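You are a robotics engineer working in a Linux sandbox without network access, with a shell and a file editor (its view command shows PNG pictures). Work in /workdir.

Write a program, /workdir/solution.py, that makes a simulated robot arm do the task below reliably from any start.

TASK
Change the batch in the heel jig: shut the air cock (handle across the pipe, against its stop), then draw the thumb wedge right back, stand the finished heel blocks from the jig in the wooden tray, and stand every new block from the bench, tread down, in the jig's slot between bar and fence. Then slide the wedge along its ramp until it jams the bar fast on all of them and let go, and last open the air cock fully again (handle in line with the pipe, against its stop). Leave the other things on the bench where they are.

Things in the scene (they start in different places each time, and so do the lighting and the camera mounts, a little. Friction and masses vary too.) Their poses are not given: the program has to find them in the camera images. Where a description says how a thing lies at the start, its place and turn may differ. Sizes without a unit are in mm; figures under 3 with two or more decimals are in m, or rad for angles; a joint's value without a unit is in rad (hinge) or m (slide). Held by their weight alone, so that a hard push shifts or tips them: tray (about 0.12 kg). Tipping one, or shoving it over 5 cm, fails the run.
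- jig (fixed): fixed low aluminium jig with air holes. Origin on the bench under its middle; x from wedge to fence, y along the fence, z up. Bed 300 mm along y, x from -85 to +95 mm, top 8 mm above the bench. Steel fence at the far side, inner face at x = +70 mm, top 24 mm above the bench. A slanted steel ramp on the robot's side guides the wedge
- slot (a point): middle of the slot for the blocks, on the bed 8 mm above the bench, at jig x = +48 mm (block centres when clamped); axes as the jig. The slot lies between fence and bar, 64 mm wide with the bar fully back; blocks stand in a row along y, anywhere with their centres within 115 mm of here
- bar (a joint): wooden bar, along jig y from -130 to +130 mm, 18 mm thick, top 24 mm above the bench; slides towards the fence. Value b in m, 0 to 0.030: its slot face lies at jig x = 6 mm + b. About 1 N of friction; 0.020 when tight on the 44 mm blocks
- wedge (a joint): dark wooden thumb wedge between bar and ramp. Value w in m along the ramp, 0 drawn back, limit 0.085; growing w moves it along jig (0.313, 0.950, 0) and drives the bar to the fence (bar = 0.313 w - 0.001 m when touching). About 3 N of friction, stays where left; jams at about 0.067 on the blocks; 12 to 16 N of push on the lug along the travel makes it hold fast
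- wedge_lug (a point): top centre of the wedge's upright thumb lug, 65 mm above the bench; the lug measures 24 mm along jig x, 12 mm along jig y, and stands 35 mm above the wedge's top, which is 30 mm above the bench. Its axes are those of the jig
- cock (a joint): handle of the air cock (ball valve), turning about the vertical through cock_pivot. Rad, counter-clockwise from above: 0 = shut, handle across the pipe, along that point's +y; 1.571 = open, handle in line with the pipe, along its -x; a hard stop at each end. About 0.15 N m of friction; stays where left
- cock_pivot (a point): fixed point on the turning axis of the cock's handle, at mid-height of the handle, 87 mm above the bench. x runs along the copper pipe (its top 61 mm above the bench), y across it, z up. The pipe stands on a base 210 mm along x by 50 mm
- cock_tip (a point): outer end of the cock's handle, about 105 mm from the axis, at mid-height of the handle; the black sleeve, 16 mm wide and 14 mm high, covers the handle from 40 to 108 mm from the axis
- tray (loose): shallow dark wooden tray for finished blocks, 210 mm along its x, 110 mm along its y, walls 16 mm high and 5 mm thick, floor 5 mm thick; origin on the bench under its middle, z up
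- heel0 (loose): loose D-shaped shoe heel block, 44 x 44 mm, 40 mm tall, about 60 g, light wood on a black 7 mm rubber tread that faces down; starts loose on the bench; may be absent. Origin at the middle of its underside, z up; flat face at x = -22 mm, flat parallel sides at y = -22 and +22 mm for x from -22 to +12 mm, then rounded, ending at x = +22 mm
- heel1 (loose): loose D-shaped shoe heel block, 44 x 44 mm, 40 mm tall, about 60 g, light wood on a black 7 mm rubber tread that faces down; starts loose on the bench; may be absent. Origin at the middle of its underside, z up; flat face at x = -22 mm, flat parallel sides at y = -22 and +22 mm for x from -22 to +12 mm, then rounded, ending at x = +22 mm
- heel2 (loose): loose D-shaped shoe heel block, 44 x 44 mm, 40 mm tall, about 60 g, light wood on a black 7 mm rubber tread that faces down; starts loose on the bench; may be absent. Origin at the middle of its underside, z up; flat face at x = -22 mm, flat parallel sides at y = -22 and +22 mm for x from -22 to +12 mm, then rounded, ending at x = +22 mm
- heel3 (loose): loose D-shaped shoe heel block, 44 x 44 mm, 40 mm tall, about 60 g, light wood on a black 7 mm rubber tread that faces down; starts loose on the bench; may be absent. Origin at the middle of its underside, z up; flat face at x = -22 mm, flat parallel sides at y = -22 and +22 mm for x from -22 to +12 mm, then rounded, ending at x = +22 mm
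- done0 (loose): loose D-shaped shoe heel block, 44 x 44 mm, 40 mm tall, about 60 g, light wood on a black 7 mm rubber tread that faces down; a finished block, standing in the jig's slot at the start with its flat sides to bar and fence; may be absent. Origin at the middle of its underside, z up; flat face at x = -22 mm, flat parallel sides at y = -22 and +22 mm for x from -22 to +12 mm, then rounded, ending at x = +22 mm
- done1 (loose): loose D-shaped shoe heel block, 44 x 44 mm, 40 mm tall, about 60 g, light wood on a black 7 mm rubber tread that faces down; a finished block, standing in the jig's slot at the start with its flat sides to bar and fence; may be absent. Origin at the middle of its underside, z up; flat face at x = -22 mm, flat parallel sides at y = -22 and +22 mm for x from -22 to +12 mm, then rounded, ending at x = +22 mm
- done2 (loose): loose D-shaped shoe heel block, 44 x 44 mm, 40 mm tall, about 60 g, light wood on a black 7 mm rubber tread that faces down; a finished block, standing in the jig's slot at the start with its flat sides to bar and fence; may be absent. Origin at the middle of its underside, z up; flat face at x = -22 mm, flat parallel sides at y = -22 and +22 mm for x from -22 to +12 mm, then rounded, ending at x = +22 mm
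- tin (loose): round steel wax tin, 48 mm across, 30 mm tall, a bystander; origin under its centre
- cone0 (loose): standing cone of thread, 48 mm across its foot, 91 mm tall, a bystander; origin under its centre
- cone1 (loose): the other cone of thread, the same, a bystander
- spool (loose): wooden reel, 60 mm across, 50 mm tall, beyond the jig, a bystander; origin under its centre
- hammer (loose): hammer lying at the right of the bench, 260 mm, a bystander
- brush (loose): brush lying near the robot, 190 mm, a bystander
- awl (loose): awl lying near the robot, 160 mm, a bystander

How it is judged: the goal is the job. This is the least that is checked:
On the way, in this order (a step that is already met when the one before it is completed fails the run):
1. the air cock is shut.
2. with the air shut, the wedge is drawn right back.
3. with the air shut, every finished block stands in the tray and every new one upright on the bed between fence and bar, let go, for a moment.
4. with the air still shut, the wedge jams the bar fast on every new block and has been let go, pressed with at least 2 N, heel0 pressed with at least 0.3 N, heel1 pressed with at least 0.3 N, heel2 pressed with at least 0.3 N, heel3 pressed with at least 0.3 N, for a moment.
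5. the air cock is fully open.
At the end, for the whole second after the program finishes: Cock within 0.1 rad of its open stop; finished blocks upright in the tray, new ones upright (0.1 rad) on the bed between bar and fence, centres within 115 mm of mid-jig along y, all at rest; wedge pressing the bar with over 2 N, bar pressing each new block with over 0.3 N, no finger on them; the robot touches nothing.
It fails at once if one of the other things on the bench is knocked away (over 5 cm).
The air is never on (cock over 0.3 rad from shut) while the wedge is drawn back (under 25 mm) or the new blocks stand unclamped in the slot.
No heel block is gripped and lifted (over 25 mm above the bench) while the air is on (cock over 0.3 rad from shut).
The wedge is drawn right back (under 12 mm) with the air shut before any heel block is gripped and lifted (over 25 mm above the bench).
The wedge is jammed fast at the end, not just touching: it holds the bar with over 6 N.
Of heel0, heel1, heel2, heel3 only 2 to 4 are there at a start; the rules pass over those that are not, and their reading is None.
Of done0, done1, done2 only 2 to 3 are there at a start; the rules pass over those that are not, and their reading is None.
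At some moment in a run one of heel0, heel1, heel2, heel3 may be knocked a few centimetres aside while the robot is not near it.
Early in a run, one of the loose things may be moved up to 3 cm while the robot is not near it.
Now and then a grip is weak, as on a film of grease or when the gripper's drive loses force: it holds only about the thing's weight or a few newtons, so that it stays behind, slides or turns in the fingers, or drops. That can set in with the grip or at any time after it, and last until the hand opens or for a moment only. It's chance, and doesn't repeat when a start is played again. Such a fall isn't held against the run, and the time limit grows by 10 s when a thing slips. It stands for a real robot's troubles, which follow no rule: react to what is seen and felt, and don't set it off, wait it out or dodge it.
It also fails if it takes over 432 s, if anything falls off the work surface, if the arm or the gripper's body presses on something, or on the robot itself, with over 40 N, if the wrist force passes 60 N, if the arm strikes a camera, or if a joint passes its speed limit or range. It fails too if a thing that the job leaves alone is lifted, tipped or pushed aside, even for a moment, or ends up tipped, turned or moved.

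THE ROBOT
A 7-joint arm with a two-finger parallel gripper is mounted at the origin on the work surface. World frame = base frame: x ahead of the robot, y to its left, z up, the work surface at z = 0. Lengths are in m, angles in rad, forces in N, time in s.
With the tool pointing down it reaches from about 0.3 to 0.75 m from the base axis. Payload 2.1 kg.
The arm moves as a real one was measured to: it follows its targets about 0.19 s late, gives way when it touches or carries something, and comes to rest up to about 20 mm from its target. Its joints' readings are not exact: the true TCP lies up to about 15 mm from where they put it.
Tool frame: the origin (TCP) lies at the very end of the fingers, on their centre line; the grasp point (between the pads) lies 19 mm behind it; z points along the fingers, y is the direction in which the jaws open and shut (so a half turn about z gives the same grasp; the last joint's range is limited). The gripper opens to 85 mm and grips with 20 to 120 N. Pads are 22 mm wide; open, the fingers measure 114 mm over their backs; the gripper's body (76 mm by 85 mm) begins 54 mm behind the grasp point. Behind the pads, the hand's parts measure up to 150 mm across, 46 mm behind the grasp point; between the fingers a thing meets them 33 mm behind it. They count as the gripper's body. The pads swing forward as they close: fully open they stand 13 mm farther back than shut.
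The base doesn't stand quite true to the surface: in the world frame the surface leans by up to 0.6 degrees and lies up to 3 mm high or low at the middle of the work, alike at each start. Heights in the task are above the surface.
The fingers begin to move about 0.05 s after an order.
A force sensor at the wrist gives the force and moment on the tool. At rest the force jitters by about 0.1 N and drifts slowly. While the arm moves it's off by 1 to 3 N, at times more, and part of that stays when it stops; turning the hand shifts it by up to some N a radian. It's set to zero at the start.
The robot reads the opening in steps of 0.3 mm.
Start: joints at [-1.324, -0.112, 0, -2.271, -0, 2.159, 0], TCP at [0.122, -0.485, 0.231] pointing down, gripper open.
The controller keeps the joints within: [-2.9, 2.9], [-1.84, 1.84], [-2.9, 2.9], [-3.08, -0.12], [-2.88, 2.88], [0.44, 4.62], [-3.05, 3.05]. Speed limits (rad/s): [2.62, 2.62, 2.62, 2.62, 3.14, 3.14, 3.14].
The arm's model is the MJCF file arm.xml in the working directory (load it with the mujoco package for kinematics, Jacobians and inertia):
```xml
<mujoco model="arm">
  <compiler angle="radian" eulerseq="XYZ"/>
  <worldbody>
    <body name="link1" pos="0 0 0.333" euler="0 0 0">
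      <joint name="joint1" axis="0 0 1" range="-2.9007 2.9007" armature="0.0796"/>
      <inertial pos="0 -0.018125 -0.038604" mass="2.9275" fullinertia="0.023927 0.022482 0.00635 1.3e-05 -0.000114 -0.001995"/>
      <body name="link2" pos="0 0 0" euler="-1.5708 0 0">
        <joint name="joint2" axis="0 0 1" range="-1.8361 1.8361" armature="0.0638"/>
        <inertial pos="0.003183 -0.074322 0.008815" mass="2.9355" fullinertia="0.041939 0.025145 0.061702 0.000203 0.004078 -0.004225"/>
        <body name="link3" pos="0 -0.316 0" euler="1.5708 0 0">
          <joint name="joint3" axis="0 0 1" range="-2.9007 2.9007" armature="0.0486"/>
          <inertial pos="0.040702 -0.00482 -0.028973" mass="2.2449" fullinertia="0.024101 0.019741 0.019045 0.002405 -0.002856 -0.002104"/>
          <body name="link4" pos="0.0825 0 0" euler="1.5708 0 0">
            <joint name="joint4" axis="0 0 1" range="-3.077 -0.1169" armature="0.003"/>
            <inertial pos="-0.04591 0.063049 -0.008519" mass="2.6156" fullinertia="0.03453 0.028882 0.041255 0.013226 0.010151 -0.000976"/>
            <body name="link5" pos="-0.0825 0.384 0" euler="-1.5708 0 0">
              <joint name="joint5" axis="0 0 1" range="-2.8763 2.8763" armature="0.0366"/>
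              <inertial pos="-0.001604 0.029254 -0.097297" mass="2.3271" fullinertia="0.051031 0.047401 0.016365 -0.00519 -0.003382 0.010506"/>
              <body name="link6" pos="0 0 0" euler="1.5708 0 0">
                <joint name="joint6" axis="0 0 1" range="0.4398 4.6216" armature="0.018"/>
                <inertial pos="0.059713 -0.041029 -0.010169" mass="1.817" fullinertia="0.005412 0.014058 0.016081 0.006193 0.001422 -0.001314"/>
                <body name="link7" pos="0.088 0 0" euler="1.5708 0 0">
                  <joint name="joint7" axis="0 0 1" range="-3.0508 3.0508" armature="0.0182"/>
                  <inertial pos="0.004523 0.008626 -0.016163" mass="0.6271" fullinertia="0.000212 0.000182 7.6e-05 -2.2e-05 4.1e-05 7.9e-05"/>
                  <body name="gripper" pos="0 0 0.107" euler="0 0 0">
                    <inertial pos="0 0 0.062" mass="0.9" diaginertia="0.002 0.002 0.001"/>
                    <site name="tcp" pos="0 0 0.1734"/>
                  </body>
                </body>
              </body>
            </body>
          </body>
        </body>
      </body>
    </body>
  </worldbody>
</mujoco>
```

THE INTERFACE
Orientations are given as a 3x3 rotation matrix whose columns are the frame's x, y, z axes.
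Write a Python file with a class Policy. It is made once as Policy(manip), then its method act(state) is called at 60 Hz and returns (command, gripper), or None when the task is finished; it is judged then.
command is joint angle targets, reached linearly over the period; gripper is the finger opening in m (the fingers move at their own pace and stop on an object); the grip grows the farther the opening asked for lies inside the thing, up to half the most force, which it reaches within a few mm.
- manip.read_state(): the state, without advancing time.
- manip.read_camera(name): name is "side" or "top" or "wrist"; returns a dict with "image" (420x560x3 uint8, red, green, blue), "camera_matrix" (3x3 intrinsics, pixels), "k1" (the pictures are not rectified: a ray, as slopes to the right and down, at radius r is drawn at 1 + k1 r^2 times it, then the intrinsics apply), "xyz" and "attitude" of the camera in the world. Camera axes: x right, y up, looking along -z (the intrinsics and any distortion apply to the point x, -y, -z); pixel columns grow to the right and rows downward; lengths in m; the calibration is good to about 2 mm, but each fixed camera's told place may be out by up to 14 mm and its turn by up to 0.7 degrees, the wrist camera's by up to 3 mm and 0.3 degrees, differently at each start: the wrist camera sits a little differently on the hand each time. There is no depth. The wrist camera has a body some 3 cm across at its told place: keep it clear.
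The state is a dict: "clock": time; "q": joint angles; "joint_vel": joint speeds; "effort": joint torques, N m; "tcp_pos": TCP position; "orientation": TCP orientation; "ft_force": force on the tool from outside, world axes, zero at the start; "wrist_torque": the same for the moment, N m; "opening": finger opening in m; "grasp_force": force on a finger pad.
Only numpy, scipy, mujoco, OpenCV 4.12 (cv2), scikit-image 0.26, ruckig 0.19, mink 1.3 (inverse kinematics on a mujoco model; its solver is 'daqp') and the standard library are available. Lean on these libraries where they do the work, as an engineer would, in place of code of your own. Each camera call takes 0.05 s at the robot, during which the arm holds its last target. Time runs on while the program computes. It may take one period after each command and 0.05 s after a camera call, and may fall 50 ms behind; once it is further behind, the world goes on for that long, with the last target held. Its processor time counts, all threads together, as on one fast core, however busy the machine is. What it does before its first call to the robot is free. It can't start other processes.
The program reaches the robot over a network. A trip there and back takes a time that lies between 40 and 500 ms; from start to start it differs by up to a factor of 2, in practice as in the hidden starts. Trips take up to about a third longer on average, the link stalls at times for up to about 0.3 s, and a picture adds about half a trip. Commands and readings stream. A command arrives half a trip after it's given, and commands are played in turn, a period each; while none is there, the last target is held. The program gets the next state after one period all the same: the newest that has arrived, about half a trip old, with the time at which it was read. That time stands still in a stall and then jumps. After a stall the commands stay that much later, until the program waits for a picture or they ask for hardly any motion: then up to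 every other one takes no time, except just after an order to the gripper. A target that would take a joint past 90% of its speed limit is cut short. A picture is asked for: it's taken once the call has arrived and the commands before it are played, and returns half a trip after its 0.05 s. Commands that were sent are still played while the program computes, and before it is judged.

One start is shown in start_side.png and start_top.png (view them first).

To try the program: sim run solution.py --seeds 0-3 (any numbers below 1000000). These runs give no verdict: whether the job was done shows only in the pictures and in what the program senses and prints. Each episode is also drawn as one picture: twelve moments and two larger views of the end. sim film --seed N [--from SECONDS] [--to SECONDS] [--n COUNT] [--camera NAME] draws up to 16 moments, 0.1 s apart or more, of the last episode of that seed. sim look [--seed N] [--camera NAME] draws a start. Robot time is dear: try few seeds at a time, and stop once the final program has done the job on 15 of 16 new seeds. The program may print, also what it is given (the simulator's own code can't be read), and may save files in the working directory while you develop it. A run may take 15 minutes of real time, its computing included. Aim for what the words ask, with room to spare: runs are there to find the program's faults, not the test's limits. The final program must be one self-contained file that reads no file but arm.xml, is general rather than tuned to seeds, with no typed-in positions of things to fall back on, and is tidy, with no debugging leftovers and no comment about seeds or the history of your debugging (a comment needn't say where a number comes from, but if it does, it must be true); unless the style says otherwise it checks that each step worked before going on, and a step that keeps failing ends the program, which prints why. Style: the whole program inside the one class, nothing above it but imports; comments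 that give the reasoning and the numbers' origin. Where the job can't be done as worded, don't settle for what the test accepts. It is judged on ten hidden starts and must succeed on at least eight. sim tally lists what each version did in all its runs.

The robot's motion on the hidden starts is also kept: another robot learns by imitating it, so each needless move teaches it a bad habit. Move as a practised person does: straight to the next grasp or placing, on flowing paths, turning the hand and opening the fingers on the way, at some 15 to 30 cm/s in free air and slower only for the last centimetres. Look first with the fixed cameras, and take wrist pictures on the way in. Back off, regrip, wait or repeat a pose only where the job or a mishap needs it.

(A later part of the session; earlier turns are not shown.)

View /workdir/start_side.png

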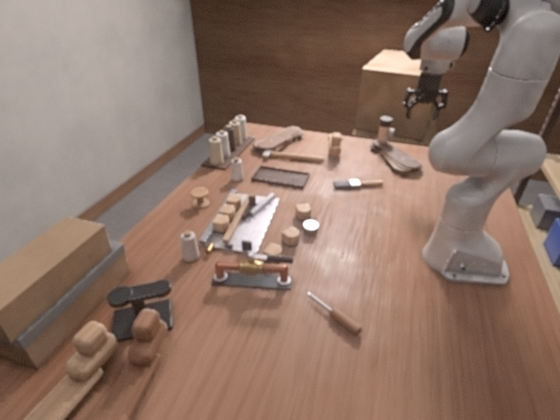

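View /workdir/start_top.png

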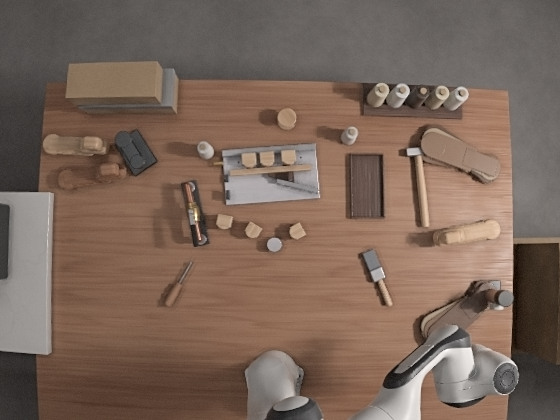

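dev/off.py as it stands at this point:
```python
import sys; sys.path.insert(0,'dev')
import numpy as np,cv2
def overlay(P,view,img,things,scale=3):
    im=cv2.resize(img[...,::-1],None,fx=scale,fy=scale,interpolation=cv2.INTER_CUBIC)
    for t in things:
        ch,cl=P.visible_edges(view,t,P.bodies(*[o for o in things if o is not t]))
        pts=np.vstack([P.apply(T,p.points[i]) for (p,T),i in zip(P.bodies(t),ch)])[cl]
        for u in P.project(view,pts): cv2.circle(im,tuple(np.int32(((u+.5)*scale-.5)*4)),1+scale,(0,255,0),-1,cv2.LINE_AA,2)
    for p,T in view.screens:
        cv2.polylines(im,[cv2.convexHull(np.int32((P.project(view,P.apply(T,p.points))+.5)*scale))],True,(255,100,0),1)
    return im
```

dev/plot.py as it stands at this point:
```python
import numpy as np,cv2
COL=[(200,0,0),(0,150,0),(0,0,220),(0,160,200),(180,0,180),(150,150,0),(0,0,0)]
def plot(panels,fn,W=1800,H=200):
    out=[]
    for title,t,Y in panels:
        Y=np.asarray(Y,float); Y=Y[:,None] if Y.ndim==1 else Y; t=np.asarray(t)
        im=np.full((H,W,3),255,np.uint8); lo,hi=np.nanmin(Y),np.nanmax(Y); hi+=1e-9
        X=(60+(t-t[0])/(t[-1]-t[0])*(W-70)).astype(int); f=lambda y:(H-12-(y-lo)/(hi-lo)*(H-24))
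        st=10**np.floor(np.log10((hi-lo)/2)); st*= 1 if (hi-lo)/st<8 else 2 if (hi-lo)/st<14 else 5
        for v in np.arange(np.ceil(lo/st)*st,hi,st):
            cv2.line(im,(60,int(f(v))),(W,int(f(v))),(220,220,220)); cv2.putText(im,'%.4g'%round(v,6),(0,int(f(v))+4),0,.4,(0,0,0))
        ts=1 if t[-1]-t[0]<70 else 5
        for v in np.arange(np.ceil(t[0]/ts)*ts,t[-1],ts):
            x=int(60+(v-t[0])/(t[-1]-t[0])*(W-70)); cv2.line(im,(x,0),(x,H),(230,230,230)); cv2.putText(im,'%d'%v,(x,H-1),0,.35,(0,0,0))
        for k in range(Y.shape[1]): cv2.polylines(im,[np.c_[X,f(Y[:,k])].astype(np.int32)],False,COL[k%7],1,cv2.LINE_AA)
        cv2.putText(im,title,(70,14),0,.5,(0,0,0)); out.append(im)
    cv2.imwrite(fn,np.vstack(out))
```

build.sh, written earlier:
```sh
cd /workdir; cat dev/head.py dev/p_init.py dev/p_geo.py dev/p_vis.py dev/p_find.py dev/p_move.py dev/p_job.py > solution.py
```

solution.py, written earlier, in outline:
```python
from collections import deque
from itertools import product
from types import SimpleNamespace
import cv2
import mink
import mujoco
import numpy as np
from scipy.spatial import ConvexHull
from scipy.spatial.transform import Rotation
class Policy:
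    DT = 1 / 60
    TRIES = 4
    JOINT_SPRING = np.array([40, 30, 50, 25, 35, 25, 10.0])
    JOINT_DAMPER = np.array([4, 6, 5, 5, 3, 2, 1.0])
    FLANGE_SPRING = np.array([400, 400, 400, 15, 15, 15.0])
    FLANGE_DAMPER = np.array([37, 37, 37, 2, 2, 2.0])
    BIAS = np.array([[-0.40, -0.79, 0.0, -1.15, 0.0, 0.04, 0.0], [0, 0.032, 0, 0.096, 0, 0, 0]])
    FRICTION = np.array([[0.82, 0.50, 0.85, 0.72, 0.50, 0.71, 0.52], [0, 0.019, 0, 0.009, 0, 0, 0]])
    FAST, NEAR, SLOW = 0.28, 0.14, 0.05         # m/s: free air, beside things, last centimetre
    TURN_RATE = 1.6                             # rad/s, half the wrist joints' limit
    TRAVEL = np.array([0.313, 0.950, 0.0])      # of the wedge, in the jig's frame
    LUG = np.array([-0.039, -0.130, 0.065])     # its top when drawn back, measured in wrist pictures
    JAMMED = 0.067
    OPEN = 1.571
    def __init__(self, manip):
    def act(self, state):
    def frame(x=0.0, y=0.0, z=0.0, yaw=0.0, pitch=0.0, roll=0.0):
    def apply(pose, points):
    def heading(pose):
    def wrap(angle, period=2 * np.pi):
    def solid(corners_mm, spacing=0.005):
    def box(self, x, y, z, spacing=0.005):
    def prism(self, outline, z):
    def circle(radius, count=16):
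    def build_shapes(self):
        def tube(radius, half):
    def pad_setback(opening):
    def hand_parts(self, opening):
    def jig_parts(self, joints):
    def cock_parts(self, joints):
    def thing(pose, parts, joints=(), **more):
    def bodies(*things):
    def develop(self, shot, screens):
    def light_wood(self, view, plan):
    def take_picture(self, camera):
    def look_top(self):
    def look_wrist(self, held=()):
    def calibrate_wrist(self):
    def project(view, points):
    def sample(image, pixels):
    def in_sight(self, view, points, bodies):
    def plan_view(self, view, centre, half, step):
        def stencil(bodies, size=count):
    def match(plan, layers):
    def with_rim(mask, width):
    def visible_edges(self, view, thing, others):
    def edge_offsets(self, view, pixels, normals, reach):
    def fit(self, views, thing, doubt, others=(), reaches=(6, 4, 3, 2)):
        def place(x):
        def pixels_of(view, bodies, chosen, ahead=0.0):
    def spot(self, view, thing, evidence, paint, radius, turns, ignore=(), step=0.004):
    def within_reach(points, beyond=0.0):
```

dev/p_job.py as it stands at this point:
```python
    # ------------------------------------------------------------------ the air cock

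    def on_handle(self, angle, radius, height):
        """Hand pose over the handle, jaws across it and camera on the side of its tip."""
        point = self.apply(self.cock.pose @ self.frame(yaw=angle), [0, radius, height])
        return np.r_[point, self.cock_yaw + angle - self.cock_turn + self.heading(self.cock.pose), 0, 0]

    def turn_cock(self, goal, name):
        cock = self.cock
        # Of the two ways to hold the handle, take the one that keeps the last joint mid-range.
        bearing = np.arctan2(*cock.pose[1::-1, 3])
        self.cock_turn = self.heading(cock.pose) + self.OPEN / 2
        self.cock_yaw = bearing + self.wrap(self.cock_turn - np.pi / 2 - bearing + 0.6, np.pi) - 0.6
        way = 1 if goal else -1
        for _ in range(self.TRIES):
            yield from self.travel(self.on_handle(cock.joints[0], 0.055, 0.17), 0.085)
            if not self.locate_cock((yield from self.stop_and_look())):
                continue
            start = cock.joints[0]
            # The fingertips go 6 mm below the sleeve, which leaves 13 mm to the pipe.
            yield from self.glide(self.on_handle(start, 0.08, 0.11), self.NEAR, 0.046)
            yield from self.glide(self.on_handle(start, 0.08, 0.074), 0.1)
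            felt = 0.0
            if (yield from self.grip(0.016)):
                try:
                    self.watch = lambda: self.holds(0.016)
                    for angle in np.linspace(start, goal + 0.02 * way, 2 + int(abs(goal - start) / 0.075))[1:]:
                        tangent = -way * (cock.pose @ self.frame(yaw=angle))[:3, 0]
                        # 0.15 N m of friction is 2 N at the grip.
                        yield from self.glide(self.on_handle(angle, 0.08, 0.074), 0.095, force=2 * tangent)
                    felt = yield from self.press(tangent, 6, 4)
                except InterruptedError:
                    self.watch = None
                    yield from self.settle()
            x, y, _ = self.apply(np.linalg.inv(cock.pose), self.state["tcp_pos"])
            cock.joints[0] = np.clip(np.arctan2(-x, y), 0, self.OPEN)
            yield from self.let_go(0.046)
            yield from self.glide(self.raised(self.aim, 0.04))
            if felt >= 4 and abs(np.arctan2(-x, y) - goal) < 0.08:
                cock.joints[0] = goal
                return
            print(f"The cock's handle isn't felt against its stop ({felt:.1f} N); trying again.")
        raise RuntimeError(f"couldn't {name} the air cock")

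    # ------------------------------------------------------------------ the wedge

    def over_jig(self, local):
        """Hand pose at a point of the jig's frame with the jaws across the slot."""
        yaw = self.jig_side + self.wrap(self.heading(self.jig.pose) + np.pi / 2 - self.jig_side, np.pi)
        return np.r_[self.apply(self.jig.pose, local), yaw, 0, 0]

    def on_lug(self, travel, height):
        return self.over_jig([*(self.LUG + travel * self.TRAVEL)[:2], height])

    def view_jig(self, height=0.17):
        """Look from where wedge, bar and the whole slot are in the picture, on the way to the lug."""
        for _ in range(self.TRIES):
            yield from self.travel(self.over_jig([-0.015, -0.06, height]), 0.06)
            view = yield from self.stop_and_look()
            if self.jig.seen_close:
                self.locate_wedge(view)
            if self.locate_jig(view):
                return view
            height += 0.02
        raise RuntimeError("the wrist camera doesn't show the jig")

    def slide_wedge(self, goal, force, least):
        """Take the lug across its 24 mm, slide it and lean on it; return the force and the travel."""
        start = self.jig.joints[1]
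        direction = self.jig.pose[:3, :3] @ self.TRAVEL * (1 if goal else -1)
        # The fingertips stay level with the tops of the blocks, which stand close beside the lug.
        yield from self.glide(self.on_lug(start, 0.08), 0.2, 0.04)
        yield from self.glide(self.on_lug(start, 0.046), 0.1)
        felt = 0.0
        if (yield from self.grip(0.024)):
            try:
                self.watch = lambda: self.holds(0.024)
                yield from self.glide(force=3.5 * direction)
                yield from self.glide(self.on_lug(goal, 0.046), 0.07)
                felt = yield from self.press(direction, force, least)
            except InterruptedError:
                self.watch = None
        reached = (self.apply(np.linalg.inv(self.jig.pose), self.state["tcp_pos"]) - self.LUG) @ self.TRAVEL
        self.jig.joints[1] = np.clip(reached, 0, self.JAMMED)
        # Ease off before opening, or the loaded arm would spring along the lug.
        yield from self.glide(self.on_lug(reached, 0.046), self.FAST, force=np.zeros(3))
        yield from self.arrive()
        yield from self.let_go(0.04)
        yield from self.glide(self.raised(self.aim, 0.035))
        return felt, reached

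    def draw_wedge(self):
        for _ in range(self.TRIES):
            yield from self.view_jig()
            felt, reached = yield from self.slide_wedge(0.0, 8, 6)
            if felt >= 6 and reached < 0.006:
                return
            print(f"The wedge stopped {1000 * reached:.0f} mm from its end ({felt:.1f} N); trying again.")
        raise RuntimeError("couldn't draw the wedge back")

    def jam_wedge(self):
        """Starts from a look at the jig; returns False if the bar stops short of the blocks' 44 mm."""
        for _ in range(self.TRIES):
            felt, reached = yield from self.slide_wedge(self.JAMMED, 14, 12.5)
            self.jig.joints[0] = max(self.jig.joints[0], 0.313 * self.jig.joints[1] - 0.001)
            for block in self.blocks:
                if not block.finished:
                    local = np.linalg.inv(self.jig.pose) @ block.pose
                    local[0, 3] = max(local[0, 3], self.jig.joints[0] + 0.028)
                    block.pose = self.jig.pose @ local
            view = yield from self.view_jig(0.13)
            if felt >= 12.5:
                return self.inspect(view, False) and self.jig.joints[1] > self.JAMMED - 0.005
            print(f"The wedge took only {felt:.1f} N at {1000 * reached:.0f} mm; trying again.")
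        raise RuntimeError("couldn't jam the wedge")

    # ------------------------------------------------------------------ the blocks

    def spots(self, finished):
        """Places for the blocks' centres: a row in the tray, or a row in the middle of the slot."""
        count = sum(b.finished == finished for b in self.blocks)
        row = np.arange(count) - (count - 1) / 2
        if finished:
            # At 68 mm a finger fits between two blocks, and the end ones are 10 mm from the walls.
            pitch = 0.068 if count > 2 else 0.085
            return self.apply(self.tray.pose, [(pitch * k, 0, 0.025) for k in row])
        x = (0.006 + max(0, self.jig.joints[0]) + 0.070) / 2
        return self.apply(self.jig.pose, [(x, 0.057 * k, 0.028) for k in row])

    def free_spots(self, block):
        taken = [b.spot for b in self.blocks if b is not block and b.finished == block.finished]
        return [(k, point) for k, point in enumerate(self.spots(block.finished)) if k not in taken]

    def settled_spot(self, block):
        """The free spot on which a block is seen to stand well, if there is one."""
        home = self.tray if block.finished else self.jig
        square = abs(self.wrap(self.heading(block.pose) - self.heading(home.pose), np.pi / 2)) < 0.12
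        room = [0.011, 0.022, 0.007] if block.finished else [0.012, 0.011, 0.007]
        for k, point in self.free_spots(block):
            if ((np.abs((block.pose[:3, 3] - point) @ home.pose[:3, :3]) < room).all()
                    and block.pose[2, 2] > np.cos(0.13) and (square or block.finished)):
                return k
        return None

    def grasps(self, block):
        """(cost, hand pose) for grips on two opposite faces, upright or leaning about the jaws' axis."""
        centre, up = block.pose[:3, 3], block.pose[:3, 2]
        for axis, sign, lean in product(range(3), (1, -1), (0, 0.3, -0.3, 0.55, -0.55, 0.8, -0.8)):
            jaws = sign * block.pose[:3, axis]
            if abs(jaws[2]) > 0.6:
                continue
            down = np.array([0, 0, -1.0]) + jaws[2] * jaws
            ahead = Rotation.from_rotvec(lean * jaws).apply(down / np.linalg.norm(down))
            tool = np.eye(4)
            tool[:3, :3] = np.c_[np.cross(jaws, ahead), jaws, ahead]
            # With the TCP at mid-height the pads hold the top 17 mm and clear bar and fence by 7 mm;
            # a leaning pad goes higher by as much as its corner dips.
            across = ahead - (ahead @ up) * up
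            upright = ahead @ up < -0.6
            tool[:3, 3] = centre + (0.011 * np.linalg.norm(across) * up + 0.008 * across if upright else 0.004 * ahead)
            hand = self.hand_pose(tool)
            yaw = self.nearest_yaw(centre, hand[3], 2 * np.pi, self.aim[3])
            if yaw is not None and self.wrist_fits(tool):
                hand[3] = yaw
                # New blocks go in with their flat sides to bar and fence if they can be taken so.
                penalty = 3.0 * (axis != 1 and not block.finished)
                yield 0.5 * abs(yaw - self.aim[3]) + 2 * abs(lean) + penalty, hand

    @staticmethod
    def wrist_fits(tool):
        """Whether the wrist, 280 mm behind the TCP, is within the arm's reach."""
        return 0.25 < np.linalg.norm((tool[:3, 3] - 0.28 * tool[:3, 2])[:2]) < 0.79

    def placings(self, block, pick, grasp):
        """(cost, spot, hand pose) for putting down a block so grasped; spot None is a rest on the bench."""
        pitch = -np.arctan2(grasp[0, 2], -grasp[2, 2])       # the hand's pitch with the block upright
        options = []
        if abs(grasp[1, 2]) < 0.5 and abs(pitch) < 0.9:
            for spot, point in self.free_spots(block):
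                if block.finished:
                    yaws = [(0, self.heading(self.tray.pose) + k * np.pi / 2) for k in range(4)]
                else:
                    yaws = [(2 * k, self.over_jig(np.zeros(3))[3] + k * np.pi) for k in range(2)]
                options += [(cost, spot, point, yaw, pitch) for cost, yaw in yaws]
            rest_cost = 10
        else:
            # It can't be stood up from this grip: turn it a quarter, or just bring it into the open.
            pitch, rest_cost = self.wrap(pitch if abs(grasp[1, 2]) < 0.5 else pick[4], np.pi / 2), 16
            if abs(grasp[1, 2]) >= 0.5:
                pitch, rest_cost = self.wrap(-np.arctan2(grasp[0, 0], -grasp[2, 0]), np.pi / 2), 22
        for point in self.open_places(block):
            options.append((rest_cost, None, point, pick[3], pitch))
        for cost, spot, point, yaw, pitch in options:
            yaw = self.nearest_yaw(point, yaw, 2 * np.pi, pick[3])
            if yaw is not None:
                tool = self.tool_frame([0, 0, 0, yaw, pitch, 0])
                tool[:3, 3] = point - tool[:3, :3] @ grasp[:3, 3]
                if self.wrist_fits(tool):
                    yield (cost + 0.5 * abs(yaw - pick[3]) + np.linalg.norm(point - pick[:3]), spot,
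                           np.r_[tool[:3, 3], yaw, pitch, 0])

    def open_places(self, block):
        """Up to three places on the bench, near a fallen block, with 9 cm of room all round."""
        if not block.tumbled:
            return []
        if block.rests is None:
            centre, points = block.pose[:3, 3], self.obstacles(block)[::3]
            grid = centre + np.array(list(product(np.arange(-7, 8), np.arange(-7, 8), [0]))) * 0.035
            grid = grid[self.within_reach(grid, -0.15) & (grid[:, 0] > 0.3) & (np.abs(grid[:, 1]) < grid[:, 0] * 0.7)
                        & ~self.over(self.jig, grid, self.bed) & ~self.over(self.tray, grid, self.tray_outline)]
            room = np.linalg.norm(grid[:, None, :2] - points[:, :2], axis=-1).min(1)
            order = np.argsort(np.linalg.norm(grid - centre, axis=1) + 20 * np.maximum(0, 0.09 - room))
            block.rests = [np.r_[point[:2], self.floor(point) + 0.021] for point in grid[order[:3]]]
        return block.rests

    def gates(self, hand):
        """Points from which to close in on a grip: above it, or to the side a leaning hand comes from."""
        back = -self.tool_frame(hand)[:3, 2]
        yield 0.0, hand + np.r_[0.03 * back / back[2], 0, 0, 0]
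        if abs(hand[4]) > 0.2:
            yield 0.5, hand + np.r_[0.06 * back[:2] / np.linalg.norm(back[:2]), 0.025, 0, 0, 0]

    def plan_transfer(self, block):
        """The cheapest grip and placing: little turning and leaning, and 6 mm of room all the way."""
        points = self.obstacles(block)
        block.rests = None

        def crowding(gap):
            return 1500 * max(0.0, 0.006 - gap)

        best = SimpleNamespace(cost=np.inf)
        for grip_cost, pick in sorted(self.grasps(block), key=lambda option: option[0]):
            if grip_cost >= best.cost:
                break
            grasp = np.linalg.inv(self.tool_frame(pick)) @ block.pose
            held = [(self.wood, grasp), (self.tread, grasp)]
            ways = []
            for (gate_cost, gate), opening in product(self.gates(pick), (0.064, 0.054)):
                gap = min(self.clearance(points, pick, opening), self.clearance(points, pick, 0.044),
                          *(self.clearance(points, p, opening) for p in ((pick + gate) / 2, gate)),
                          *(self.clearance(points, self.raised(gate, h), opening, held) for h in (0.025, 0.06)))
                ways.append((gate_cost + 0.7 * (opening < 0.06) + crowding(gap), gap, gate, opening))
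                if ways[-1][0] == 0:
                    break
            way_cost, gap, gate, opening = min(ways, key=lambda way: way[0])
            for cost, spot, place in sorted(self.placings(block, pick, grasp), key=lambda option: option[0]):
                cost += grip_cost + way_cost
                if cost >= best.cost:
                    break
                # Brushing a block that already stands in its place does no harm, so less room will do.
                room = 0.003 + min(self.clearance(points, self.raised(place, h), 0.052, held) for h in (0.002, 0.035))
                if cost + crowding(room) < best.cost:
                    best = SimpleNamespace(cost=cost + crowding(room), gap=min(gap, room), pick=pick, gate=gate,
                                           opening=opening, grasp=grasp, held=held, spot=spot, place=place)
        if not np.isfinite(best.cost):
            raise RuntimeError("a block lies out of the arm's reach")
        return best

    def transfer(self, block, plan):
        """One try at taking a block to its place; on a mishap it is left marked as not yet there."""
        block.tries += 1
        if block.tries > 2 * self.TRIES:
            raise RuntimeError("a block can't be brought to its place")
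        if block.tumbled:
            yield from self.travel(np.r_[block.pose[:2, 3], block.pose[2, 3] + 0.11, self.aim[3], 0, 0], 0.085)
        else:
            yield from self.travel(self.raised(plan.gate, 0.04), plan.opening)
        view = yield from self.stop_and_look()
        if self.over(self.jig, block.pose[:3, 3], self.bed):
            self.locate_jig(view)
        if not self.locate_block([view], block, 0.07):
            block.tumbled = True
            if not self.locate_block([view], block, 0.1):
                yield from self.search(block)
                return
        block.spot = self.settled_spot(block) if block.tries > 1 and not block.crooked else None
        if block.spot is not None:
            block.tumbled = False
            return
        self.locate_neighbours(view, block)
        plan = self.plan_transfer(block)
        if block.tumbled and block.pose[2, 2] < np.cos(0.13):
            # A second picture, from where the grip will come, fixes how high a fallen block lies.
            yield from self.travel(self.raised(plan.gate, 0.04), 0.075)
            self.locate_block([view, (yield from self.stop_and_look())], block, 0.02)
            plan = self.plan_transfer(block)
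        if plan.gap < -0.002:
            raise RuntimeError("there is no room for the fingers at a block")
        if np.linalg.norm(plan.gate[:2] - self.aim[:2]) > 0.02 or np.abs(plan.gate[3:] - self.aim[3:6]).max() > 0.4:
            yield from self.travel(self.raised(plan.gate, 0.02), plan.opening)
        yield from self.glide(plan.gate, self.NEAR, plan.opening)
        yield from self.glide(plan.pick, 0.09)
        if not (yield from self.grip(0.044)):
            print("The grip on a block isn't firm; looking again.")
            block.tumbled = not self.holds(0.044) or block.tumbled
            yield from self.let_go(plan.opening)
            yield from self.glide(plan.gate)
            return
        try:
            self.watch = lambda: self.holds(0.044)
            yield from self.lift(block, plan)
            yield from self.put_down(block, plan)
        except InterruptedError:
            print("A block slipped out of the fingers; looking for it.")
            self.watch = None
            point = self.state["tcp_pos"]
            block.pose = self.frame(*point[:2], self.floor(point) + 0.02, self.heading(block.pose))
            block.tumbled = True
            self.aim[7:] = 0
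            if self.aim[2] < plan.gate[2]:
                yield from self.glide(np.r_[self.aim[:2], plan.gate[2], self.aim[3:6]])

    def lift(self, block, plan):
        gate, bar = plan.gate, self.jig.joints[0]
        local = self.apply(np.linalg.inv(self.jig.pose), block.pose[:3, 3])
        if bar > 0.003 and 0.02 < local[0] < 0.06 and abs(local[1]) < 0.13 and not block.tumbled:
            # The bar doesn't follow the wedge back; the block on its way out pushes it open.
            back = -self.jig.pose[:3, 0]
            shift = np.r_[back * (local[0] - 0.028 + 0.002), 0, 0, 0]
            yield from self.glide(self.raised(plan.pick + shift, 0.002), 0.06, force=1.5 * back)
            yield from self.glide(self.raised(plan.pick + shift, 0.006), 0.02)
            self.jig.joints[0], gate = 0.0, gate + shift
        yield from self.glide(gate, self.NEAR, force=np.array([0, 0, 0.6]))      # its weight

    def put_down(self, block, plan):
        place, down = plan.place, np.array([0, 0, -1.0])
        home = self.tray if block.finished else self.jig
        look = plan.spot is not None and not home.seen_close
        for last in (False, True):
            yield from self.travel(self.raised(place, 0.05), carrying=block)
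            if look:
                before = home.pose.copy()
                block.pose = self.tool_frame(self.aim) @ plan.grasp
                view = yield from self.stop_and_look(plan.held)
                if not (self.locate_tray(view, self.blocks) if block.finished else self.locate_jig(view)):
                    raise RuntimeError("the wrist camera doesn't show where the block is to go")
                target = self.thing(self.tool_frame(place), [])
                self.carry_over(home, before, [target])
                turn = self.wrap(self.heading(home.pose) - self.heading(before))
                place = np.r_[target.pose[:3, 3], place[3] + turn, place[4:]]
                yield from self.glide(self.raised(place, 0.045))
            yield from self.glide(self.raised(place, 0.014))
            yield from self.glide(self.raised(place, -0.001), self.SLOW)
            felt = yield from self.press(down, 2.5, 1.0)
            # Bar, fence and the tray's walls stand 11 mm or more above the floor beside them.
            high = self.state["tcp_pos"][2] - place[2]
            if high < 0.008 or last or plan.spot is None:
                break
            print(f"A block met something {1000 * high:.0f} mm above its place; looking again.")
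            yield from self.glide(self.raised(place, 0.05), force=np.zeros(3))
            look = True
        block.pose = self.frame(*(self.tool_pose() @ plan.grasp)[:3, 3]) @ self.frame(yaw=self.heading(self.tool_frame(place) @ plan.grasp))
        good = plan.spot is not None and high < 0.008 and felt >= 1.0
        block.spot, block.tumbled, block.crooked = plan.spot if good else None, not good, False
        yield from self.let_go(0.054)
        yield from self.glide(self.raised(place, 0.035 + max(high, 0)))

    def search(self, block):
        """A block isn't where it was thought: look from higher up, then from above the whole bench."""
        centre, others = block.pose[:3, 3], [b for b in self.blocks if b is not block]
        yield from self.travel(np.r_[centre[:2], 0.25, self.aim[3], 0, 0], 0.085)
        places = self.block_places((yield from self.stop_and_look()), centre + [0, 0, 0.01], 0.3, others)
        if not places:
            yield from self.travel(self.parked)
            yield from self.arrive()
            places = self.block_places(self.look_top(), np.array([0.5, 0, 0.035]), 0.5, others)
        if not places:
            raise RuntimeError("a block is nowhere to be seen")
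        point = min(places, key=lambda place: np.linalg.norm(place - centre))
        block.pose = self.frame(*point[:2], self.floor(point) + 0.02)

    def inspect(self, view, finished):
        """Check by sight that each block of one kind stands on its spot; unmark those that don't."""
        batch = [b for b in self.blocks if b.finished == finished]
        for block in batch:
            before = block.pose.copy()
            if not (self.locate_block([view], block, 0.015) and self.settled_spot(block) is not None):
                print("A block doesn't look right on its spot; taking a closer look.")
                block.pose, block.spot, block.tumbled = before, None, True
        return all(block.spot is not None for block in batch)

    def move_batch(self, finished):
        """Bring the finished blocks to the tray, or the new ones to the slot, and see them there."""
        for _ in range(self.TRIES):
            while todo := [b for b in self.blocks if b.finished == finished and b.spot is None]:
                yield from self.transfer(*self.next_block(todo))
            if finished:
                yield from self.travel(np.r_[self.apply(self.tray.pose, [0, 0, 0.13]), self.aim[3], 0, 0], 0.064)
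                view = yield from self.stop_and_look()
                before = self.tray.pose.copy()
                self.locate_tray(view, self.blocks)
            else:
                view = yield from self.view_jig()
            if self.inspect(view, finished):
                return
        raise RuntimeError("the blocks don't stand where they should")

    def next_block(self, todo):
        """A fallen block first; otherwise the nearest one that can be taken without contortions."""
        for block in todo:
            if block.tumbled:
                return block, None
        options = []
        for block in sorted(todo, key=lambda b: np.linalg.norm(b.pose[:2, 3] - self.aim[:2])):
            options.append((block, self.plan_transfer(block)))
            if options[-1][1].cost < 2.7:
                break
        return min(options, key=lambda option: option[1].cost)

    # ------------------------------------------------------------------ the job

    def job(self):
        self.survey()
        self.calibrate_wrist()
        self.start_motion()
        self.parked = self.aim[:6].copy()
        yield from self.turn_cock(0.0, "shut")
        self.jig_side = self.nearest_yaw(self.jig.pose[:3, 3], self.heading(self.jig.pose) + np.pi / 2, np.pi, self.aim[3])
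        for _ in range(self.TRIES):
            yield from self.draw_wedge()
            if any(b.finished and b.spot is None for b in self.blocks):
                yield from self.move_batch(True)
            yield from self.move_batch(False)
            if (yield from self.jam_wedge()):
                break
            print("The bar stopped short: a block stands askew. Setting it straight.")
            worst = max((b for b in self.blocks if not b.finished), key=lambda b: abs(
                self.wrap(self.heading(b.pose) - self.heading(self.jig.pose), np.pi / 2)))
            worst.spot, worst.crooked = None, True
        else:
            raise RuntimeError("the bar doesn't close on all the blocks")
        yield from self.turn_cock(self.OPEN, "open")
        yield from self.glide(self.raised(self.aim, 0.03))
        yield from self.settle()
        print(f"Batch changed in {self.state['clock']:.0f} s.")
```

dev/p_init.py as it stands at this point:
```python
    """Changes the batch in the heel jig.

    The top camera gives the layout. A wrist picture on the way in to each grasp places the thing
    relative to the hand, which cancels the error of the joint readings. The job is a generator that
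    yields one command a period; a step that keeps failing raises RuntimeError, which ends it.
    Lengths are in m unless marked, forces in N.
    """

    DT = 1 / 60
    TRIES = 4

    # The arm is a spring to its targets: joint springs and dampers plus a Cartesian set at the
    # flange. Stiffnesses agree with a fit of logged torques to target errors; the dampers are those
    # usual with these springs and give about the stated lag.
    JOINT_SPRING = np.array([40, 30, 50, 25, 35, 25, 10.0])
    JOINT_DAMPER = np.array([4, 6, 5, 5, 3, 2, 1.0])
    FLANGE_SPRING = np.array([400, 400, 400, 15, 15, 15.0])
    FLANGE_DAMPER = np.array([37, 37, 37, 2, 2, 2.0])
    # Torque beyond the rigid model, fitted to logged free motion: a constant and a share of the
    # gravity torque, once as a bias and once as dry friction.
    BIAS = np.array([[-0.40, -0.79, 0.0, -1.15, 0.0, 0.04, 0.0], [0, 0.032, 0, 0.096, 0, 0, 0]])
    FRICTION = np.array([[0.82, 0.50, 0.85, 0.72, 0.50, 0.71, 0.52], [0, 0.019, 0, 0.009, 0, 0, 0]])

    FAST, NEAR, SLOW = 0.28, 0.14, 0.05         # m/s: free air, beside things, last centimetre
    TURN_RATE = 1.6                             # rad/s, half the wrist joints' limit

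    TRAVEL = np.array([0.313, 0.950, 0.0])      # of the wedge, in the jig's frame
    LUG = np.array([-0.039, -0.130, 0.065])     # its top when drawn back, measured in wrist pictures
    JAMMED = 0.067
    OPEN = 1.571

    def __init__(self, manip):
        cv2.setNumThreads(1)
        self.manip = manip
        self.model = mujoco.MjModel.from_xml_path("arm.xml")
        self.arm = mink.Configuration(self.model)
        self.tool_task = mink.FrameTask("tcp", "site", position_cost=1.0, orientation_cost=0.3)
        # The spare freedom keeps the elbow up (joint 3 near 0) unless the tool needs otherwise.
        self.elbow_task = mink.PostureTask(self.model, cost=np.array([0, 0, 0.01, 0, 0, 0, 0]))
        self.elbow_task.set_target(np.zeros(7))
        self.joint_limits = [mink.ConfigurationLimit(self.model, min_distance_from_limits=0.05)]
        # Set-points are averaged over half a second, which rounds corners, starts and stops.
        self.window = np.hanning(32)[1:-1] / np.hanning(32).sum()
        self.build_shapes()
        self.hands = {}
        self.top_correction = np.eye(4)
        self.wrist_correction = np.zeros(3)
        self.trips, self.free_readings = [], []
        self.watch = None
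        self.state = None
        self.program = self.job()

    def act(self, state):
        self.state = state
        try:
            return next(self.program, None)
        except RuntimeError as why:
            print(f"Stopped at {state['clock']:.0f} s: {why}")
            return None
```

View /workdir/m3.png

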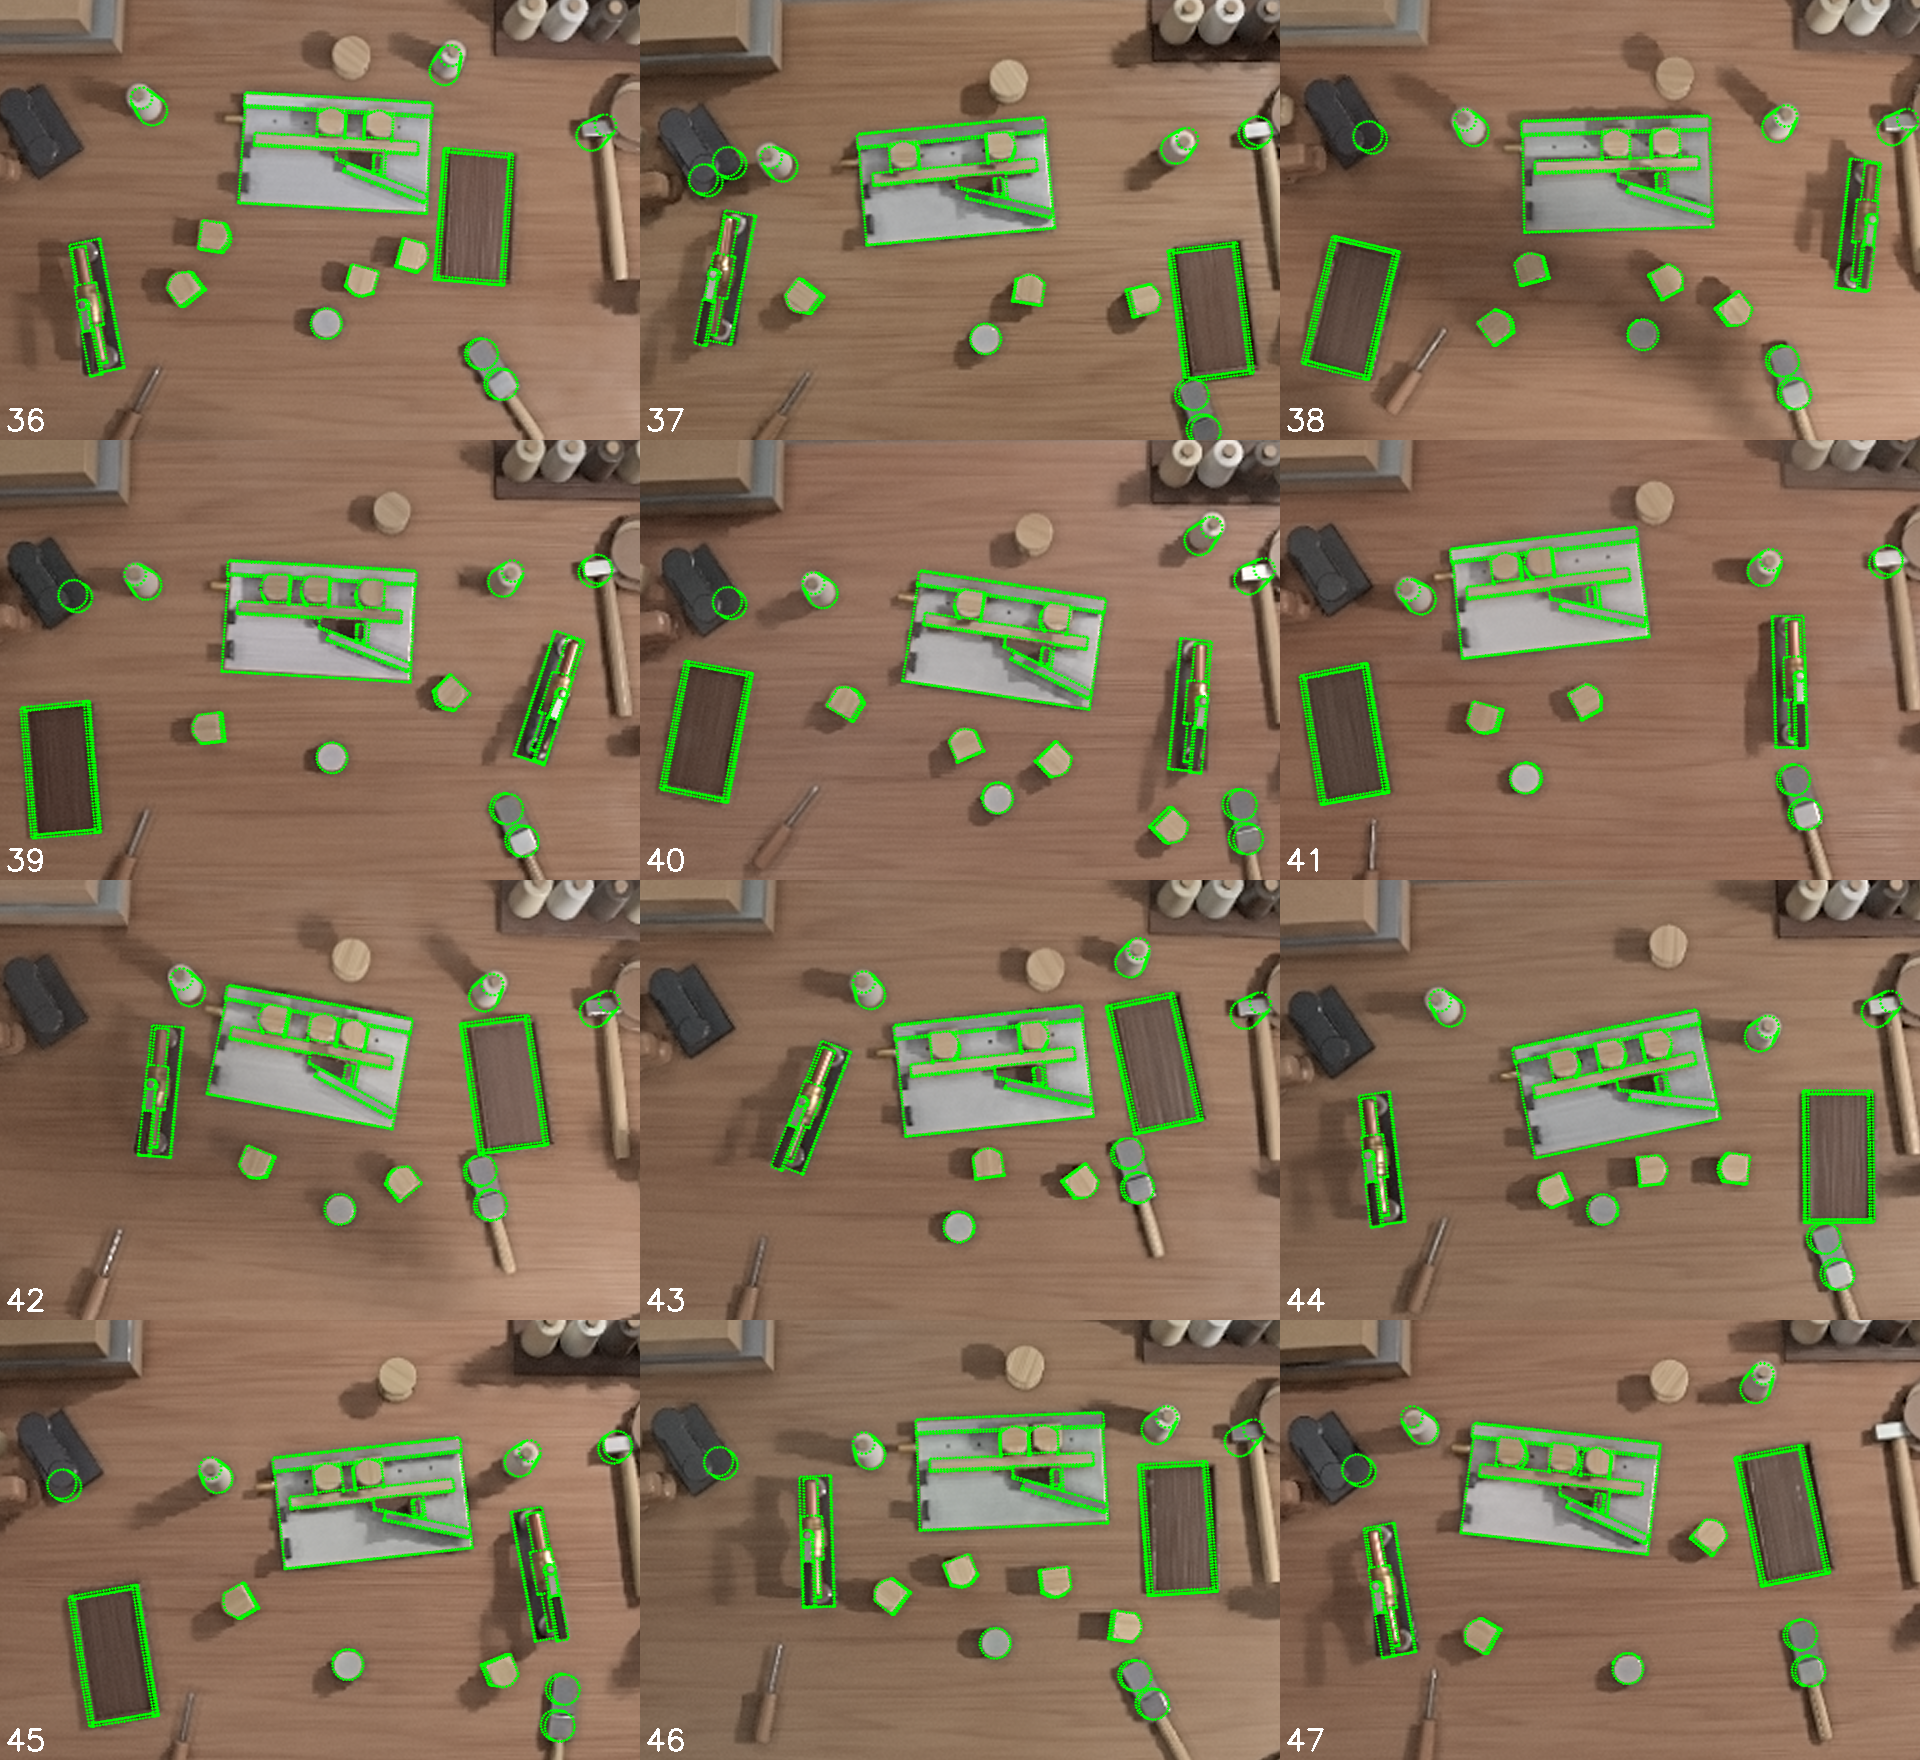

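```bash
cd /workdir; python - <<'EOF'
s=open('dev/p_job.py').read()
s=s.replace('''        return np.r_[point, self.cock_yaw + angle - self.cock_turn + self.heading(self.cock.pose), 0, 0]
''','''        # If the quarter turn would run the last joint out of range, hold it the other way round.
        bearing = np.arctan2(*self.cock.pose[1::-1, 3])
        halfway = self.heading(self.cock.pose) - self.OPEN / 2
        if self.cock_halfway is None:
            swing = self.wrap(halfway - bearing)
            self.cock_halfway = bearing + (swing if abs(swing) < 2 else self.wrap(swing, np.pi))
        halfway = self.cock_halfway + self.wrap(halfway - self.cock_halfway, np.pi)
        return np.r_[point, halfway + angle - self.OPEN / 2, 0, 0]
''')
a=s.index("        # Of the two ways to hold"); b=s.index("        way = 1 if goal")
s=s[:a]+s[b:]
s=s.replace('''        yaw = self.jig_side + self.wrap(self.heading(self.jig.pose) + np.pi / 2 - self.jig_side, np.pi)
        return np.r_[self.apply(self.jig.pose, local), yaw, 0, 0]''','''        return np.r_[self.apply(self.jig.pose, local), self.heading(self.jig.pose) - np.pi / 2, 0, 0]''')
import re
s=re.sub(r" *self.jig_side = .*\n","",s)
open('dev/p_job.py','w').write(s)
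s=open('dev/p_init.py').read()
s=s.replace("self.watch = None","self.watch = self.cock_halfway = None")
open('dev/p_init.py','w').write(s)
EOF
sh dev/build.sh
cat > dev/show.py <<'EOF'
import sys; sys.path[:0]=['dev','.']
import pickle,glob,numpy as np,cv2
from solution import Policy; from off import overlay; from plot import plot
def load(k):
    f=sorted(glob.glob('data/run_*.pkl'))[int(k)] if len(str(k))<4 else glob.glob(f'data/run_*{k}.pkl')[0]
    return pickle.load(open(f,'rb'))
class M:
    def read_state(s): return s.p['state']
    def read_camera(s,n): return s.p['shot']
def restore(P,snap):
    T=[]
    for i,d in enumerate(snap):
        d={k:(v.copy() if isinstance(v,np.ndarray) else v) for k,v in d.items()}
        parts=[P.jig_parts,P.tray_parts,P.cock_parts][i] if i<3 else [P.wood,P.tread] if 'finished' in d else [P.cone if d['tall'] else P.disc]
        T.append(P.thing(d.pop('pose'),parts,d.pop('joints'),**d))
    P.jig,P.tray,P.cock=T[:3]; P.blocks=[t for t in T if hasattr(t,'finished')]; P.bystanders=[t for t in T[3:] if not hasattr(t,'finished')]
def setup(P,p,key,by):
    P.manip.p=p; P.wrist_correction=p['wc']; P.top_correction=p['tc']; P.block_yellow=by; P.state=p['state']; restore(P,p[key])
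    return P.look_top() if p['name']=='top' else P.look_wrist()
if __name__=='__main__':
    log,pics,ev,by=load(sys.argv[1]); mode=sys.argv[2]
    if 'e' in mode:
        for e in ev:
            if 'f' in mode or e[2]!='fit': print(*e)
    if 'p' in mode:
        P=Policy(M()); out=[]; sel=[int(a) for a in sys.argv[3:]] or [0]+list(range(2,len(pics))); sc=1 if len(sel)>6 else 2 if len(sel)<5 else 1.2
        for i in sel:
            p=pics[i]; v=setup(P,p,'after',by); v2=overlay(P,v,p['shot']['image'],P.things(),2); v2=cv2.resize(v2,None,fx=sc/2*.85,fy=sc/2*.85,interpolation=cv2.INTER_AREA)
            cv2.putText(v2,'%d %.1f'%(i,p['state']['clock']),(5,20),0,.6,(255,255,255),2); out.append(v2)
        n={1:4,2:2,1.2:3}[sc]; out+=[out[0]*0]*(-len(out)%n); cv2.imwrite('m0.png',np.vstack([np.hstack(out[i:i+n]) for i in range(0,len(out),n)]))
    if 't' in mode:
        t=np.array([l[0]['clock'] for l in log]); k=(t>=float(sys.argv[3]))&(t<=float(sys.argv[4])) if len(sys.argv)>3 else t>-1; log=[l for l,a in zip(log,k) if a]; t=t[k]
        G=lambda n:np.array([l[0][n] for l in log]); X=G('tcp_pos'); A=np.array([l[3] for l in log]); R=G('orientation')
        v=np.linalg.norm(X[6:]-X[:-6],axis=1)/np.maximum(t[6:]-t[:-6],.05)
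        plot([('xy',t,np.c_[X[:,:2],A[:,:2]]),('z',t,np.c_[X[:,2],A[:,2]]),('speed',t[3:-3],v),('yaw',t,np.c_[np.unwrap(np.arctan2(R[:,1,0],R[:,0,0])),A[:,3:5]]),('tilt',t,R[:,:2,2]),('F',t,G('ft_force')),('open',t,np.c_[G('opening'),A[:,6],G('grasp_force')/1000])],'m1.png',H=220)
EOF
time sim run dev/dbg.py --seeds 0; python dev/show.py -1 efp
```

```text
seed 0: ran (24.19 s, 0.67 s of it while the program computed)
  peaks (forces smoothed over 0.04 s; joint_speed as a share of its limit): {'wrist_N': 15.15, 'joint_speed': 0.39}
  printed:
    The cock's handle isn't felt against its stop (13.5 N); trying again.
    The cock's handle isn't felt against its stop (11.0 N); trying again.
    The cock's handle isn't felt against its stop (11.5 N); trying again.
    The cock's handle isn't felt against its stop (8.8 N); trying again.
    Stopped at 23 s: couldn't shut the air cock
    data/run_17992239195.pkl trip 0.2 wc [-1.7  0.7  1.7]
seed 0 drawn, picture: /workdir/pics/film_3_0.png
1 run
1.0 1 fit 0 2 0.54 [123.2, -485.9, 230.6] -1.324 -1.0 []
5.11 2 fit 1 6 0.56 [498.5, 406.6, -3.0] 0.051 1.0 [1.6017]
6.99 2 GRIP 0.016 True 0.0151 58.5 ([-0.1, 0.1, 0.4], [-0.002, 0.002, 0.003]) [-1.9, 0.6, 1.0]
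9.25 2 PRESS 6 13.5 ([-16.9, -8.7, 2.0], [0.073, -0.026, -0.031]) [13.3, 5.8, -3.4]
10.79 3 fit 1 6 0.46 [496.1, 404.3, -1.0] 0.063 1.0 [0.1504]
12.57 3 GRIP 0.016 True 0.0151 59.0 ([-1.0, -1.4, -0.4], [-0.0, -0.005, -0.003]) [1.4, -0.2, -0.7]
13.47 3 PRESS 6 11.0 ([-13.8, -4.1, -0.1], [0.065, -0.02, -0.021]) [10.9, 2.6, -1.2]
15.02 4 fit 1 6 0.46 [496.0, 404.1, -2.1] 0.081 1.0 [0.1306]
16.87 4 GRIP 0.016 True 0.0151 58.9 ([-1.2, -0.1, -0.4], [-0.0, -0.0, -0.004]) [1.9, 2.9, -4.5]
17.77 4 PRESS 6 11.5 ([-12.4, -2.9, -0.1], [0.057, -0.014, -0.02]) [11.4, 2.2, -1.5]
19.37 5 fit 1 6 0.53 [495.9, 403.8, -1.8] 0.138 1.0 [0.0722]
21.15 5 GRIP 0.016 True 0.0151 58.8 ([-1.2, 0.0, -0.1], [0.0, 0.001, -0.004]) [1.6, 1.2, -3.4]
22.01 5 PRESS 6 8.8 ([-7.9, -1.3, 0.1], [0.049, -0.006, -0.013]) [8.6, 2.7, -1.4]

real	0m36.175s
user	0m0.020s
sys	0m0.008s
```

View /workdir/m0.png

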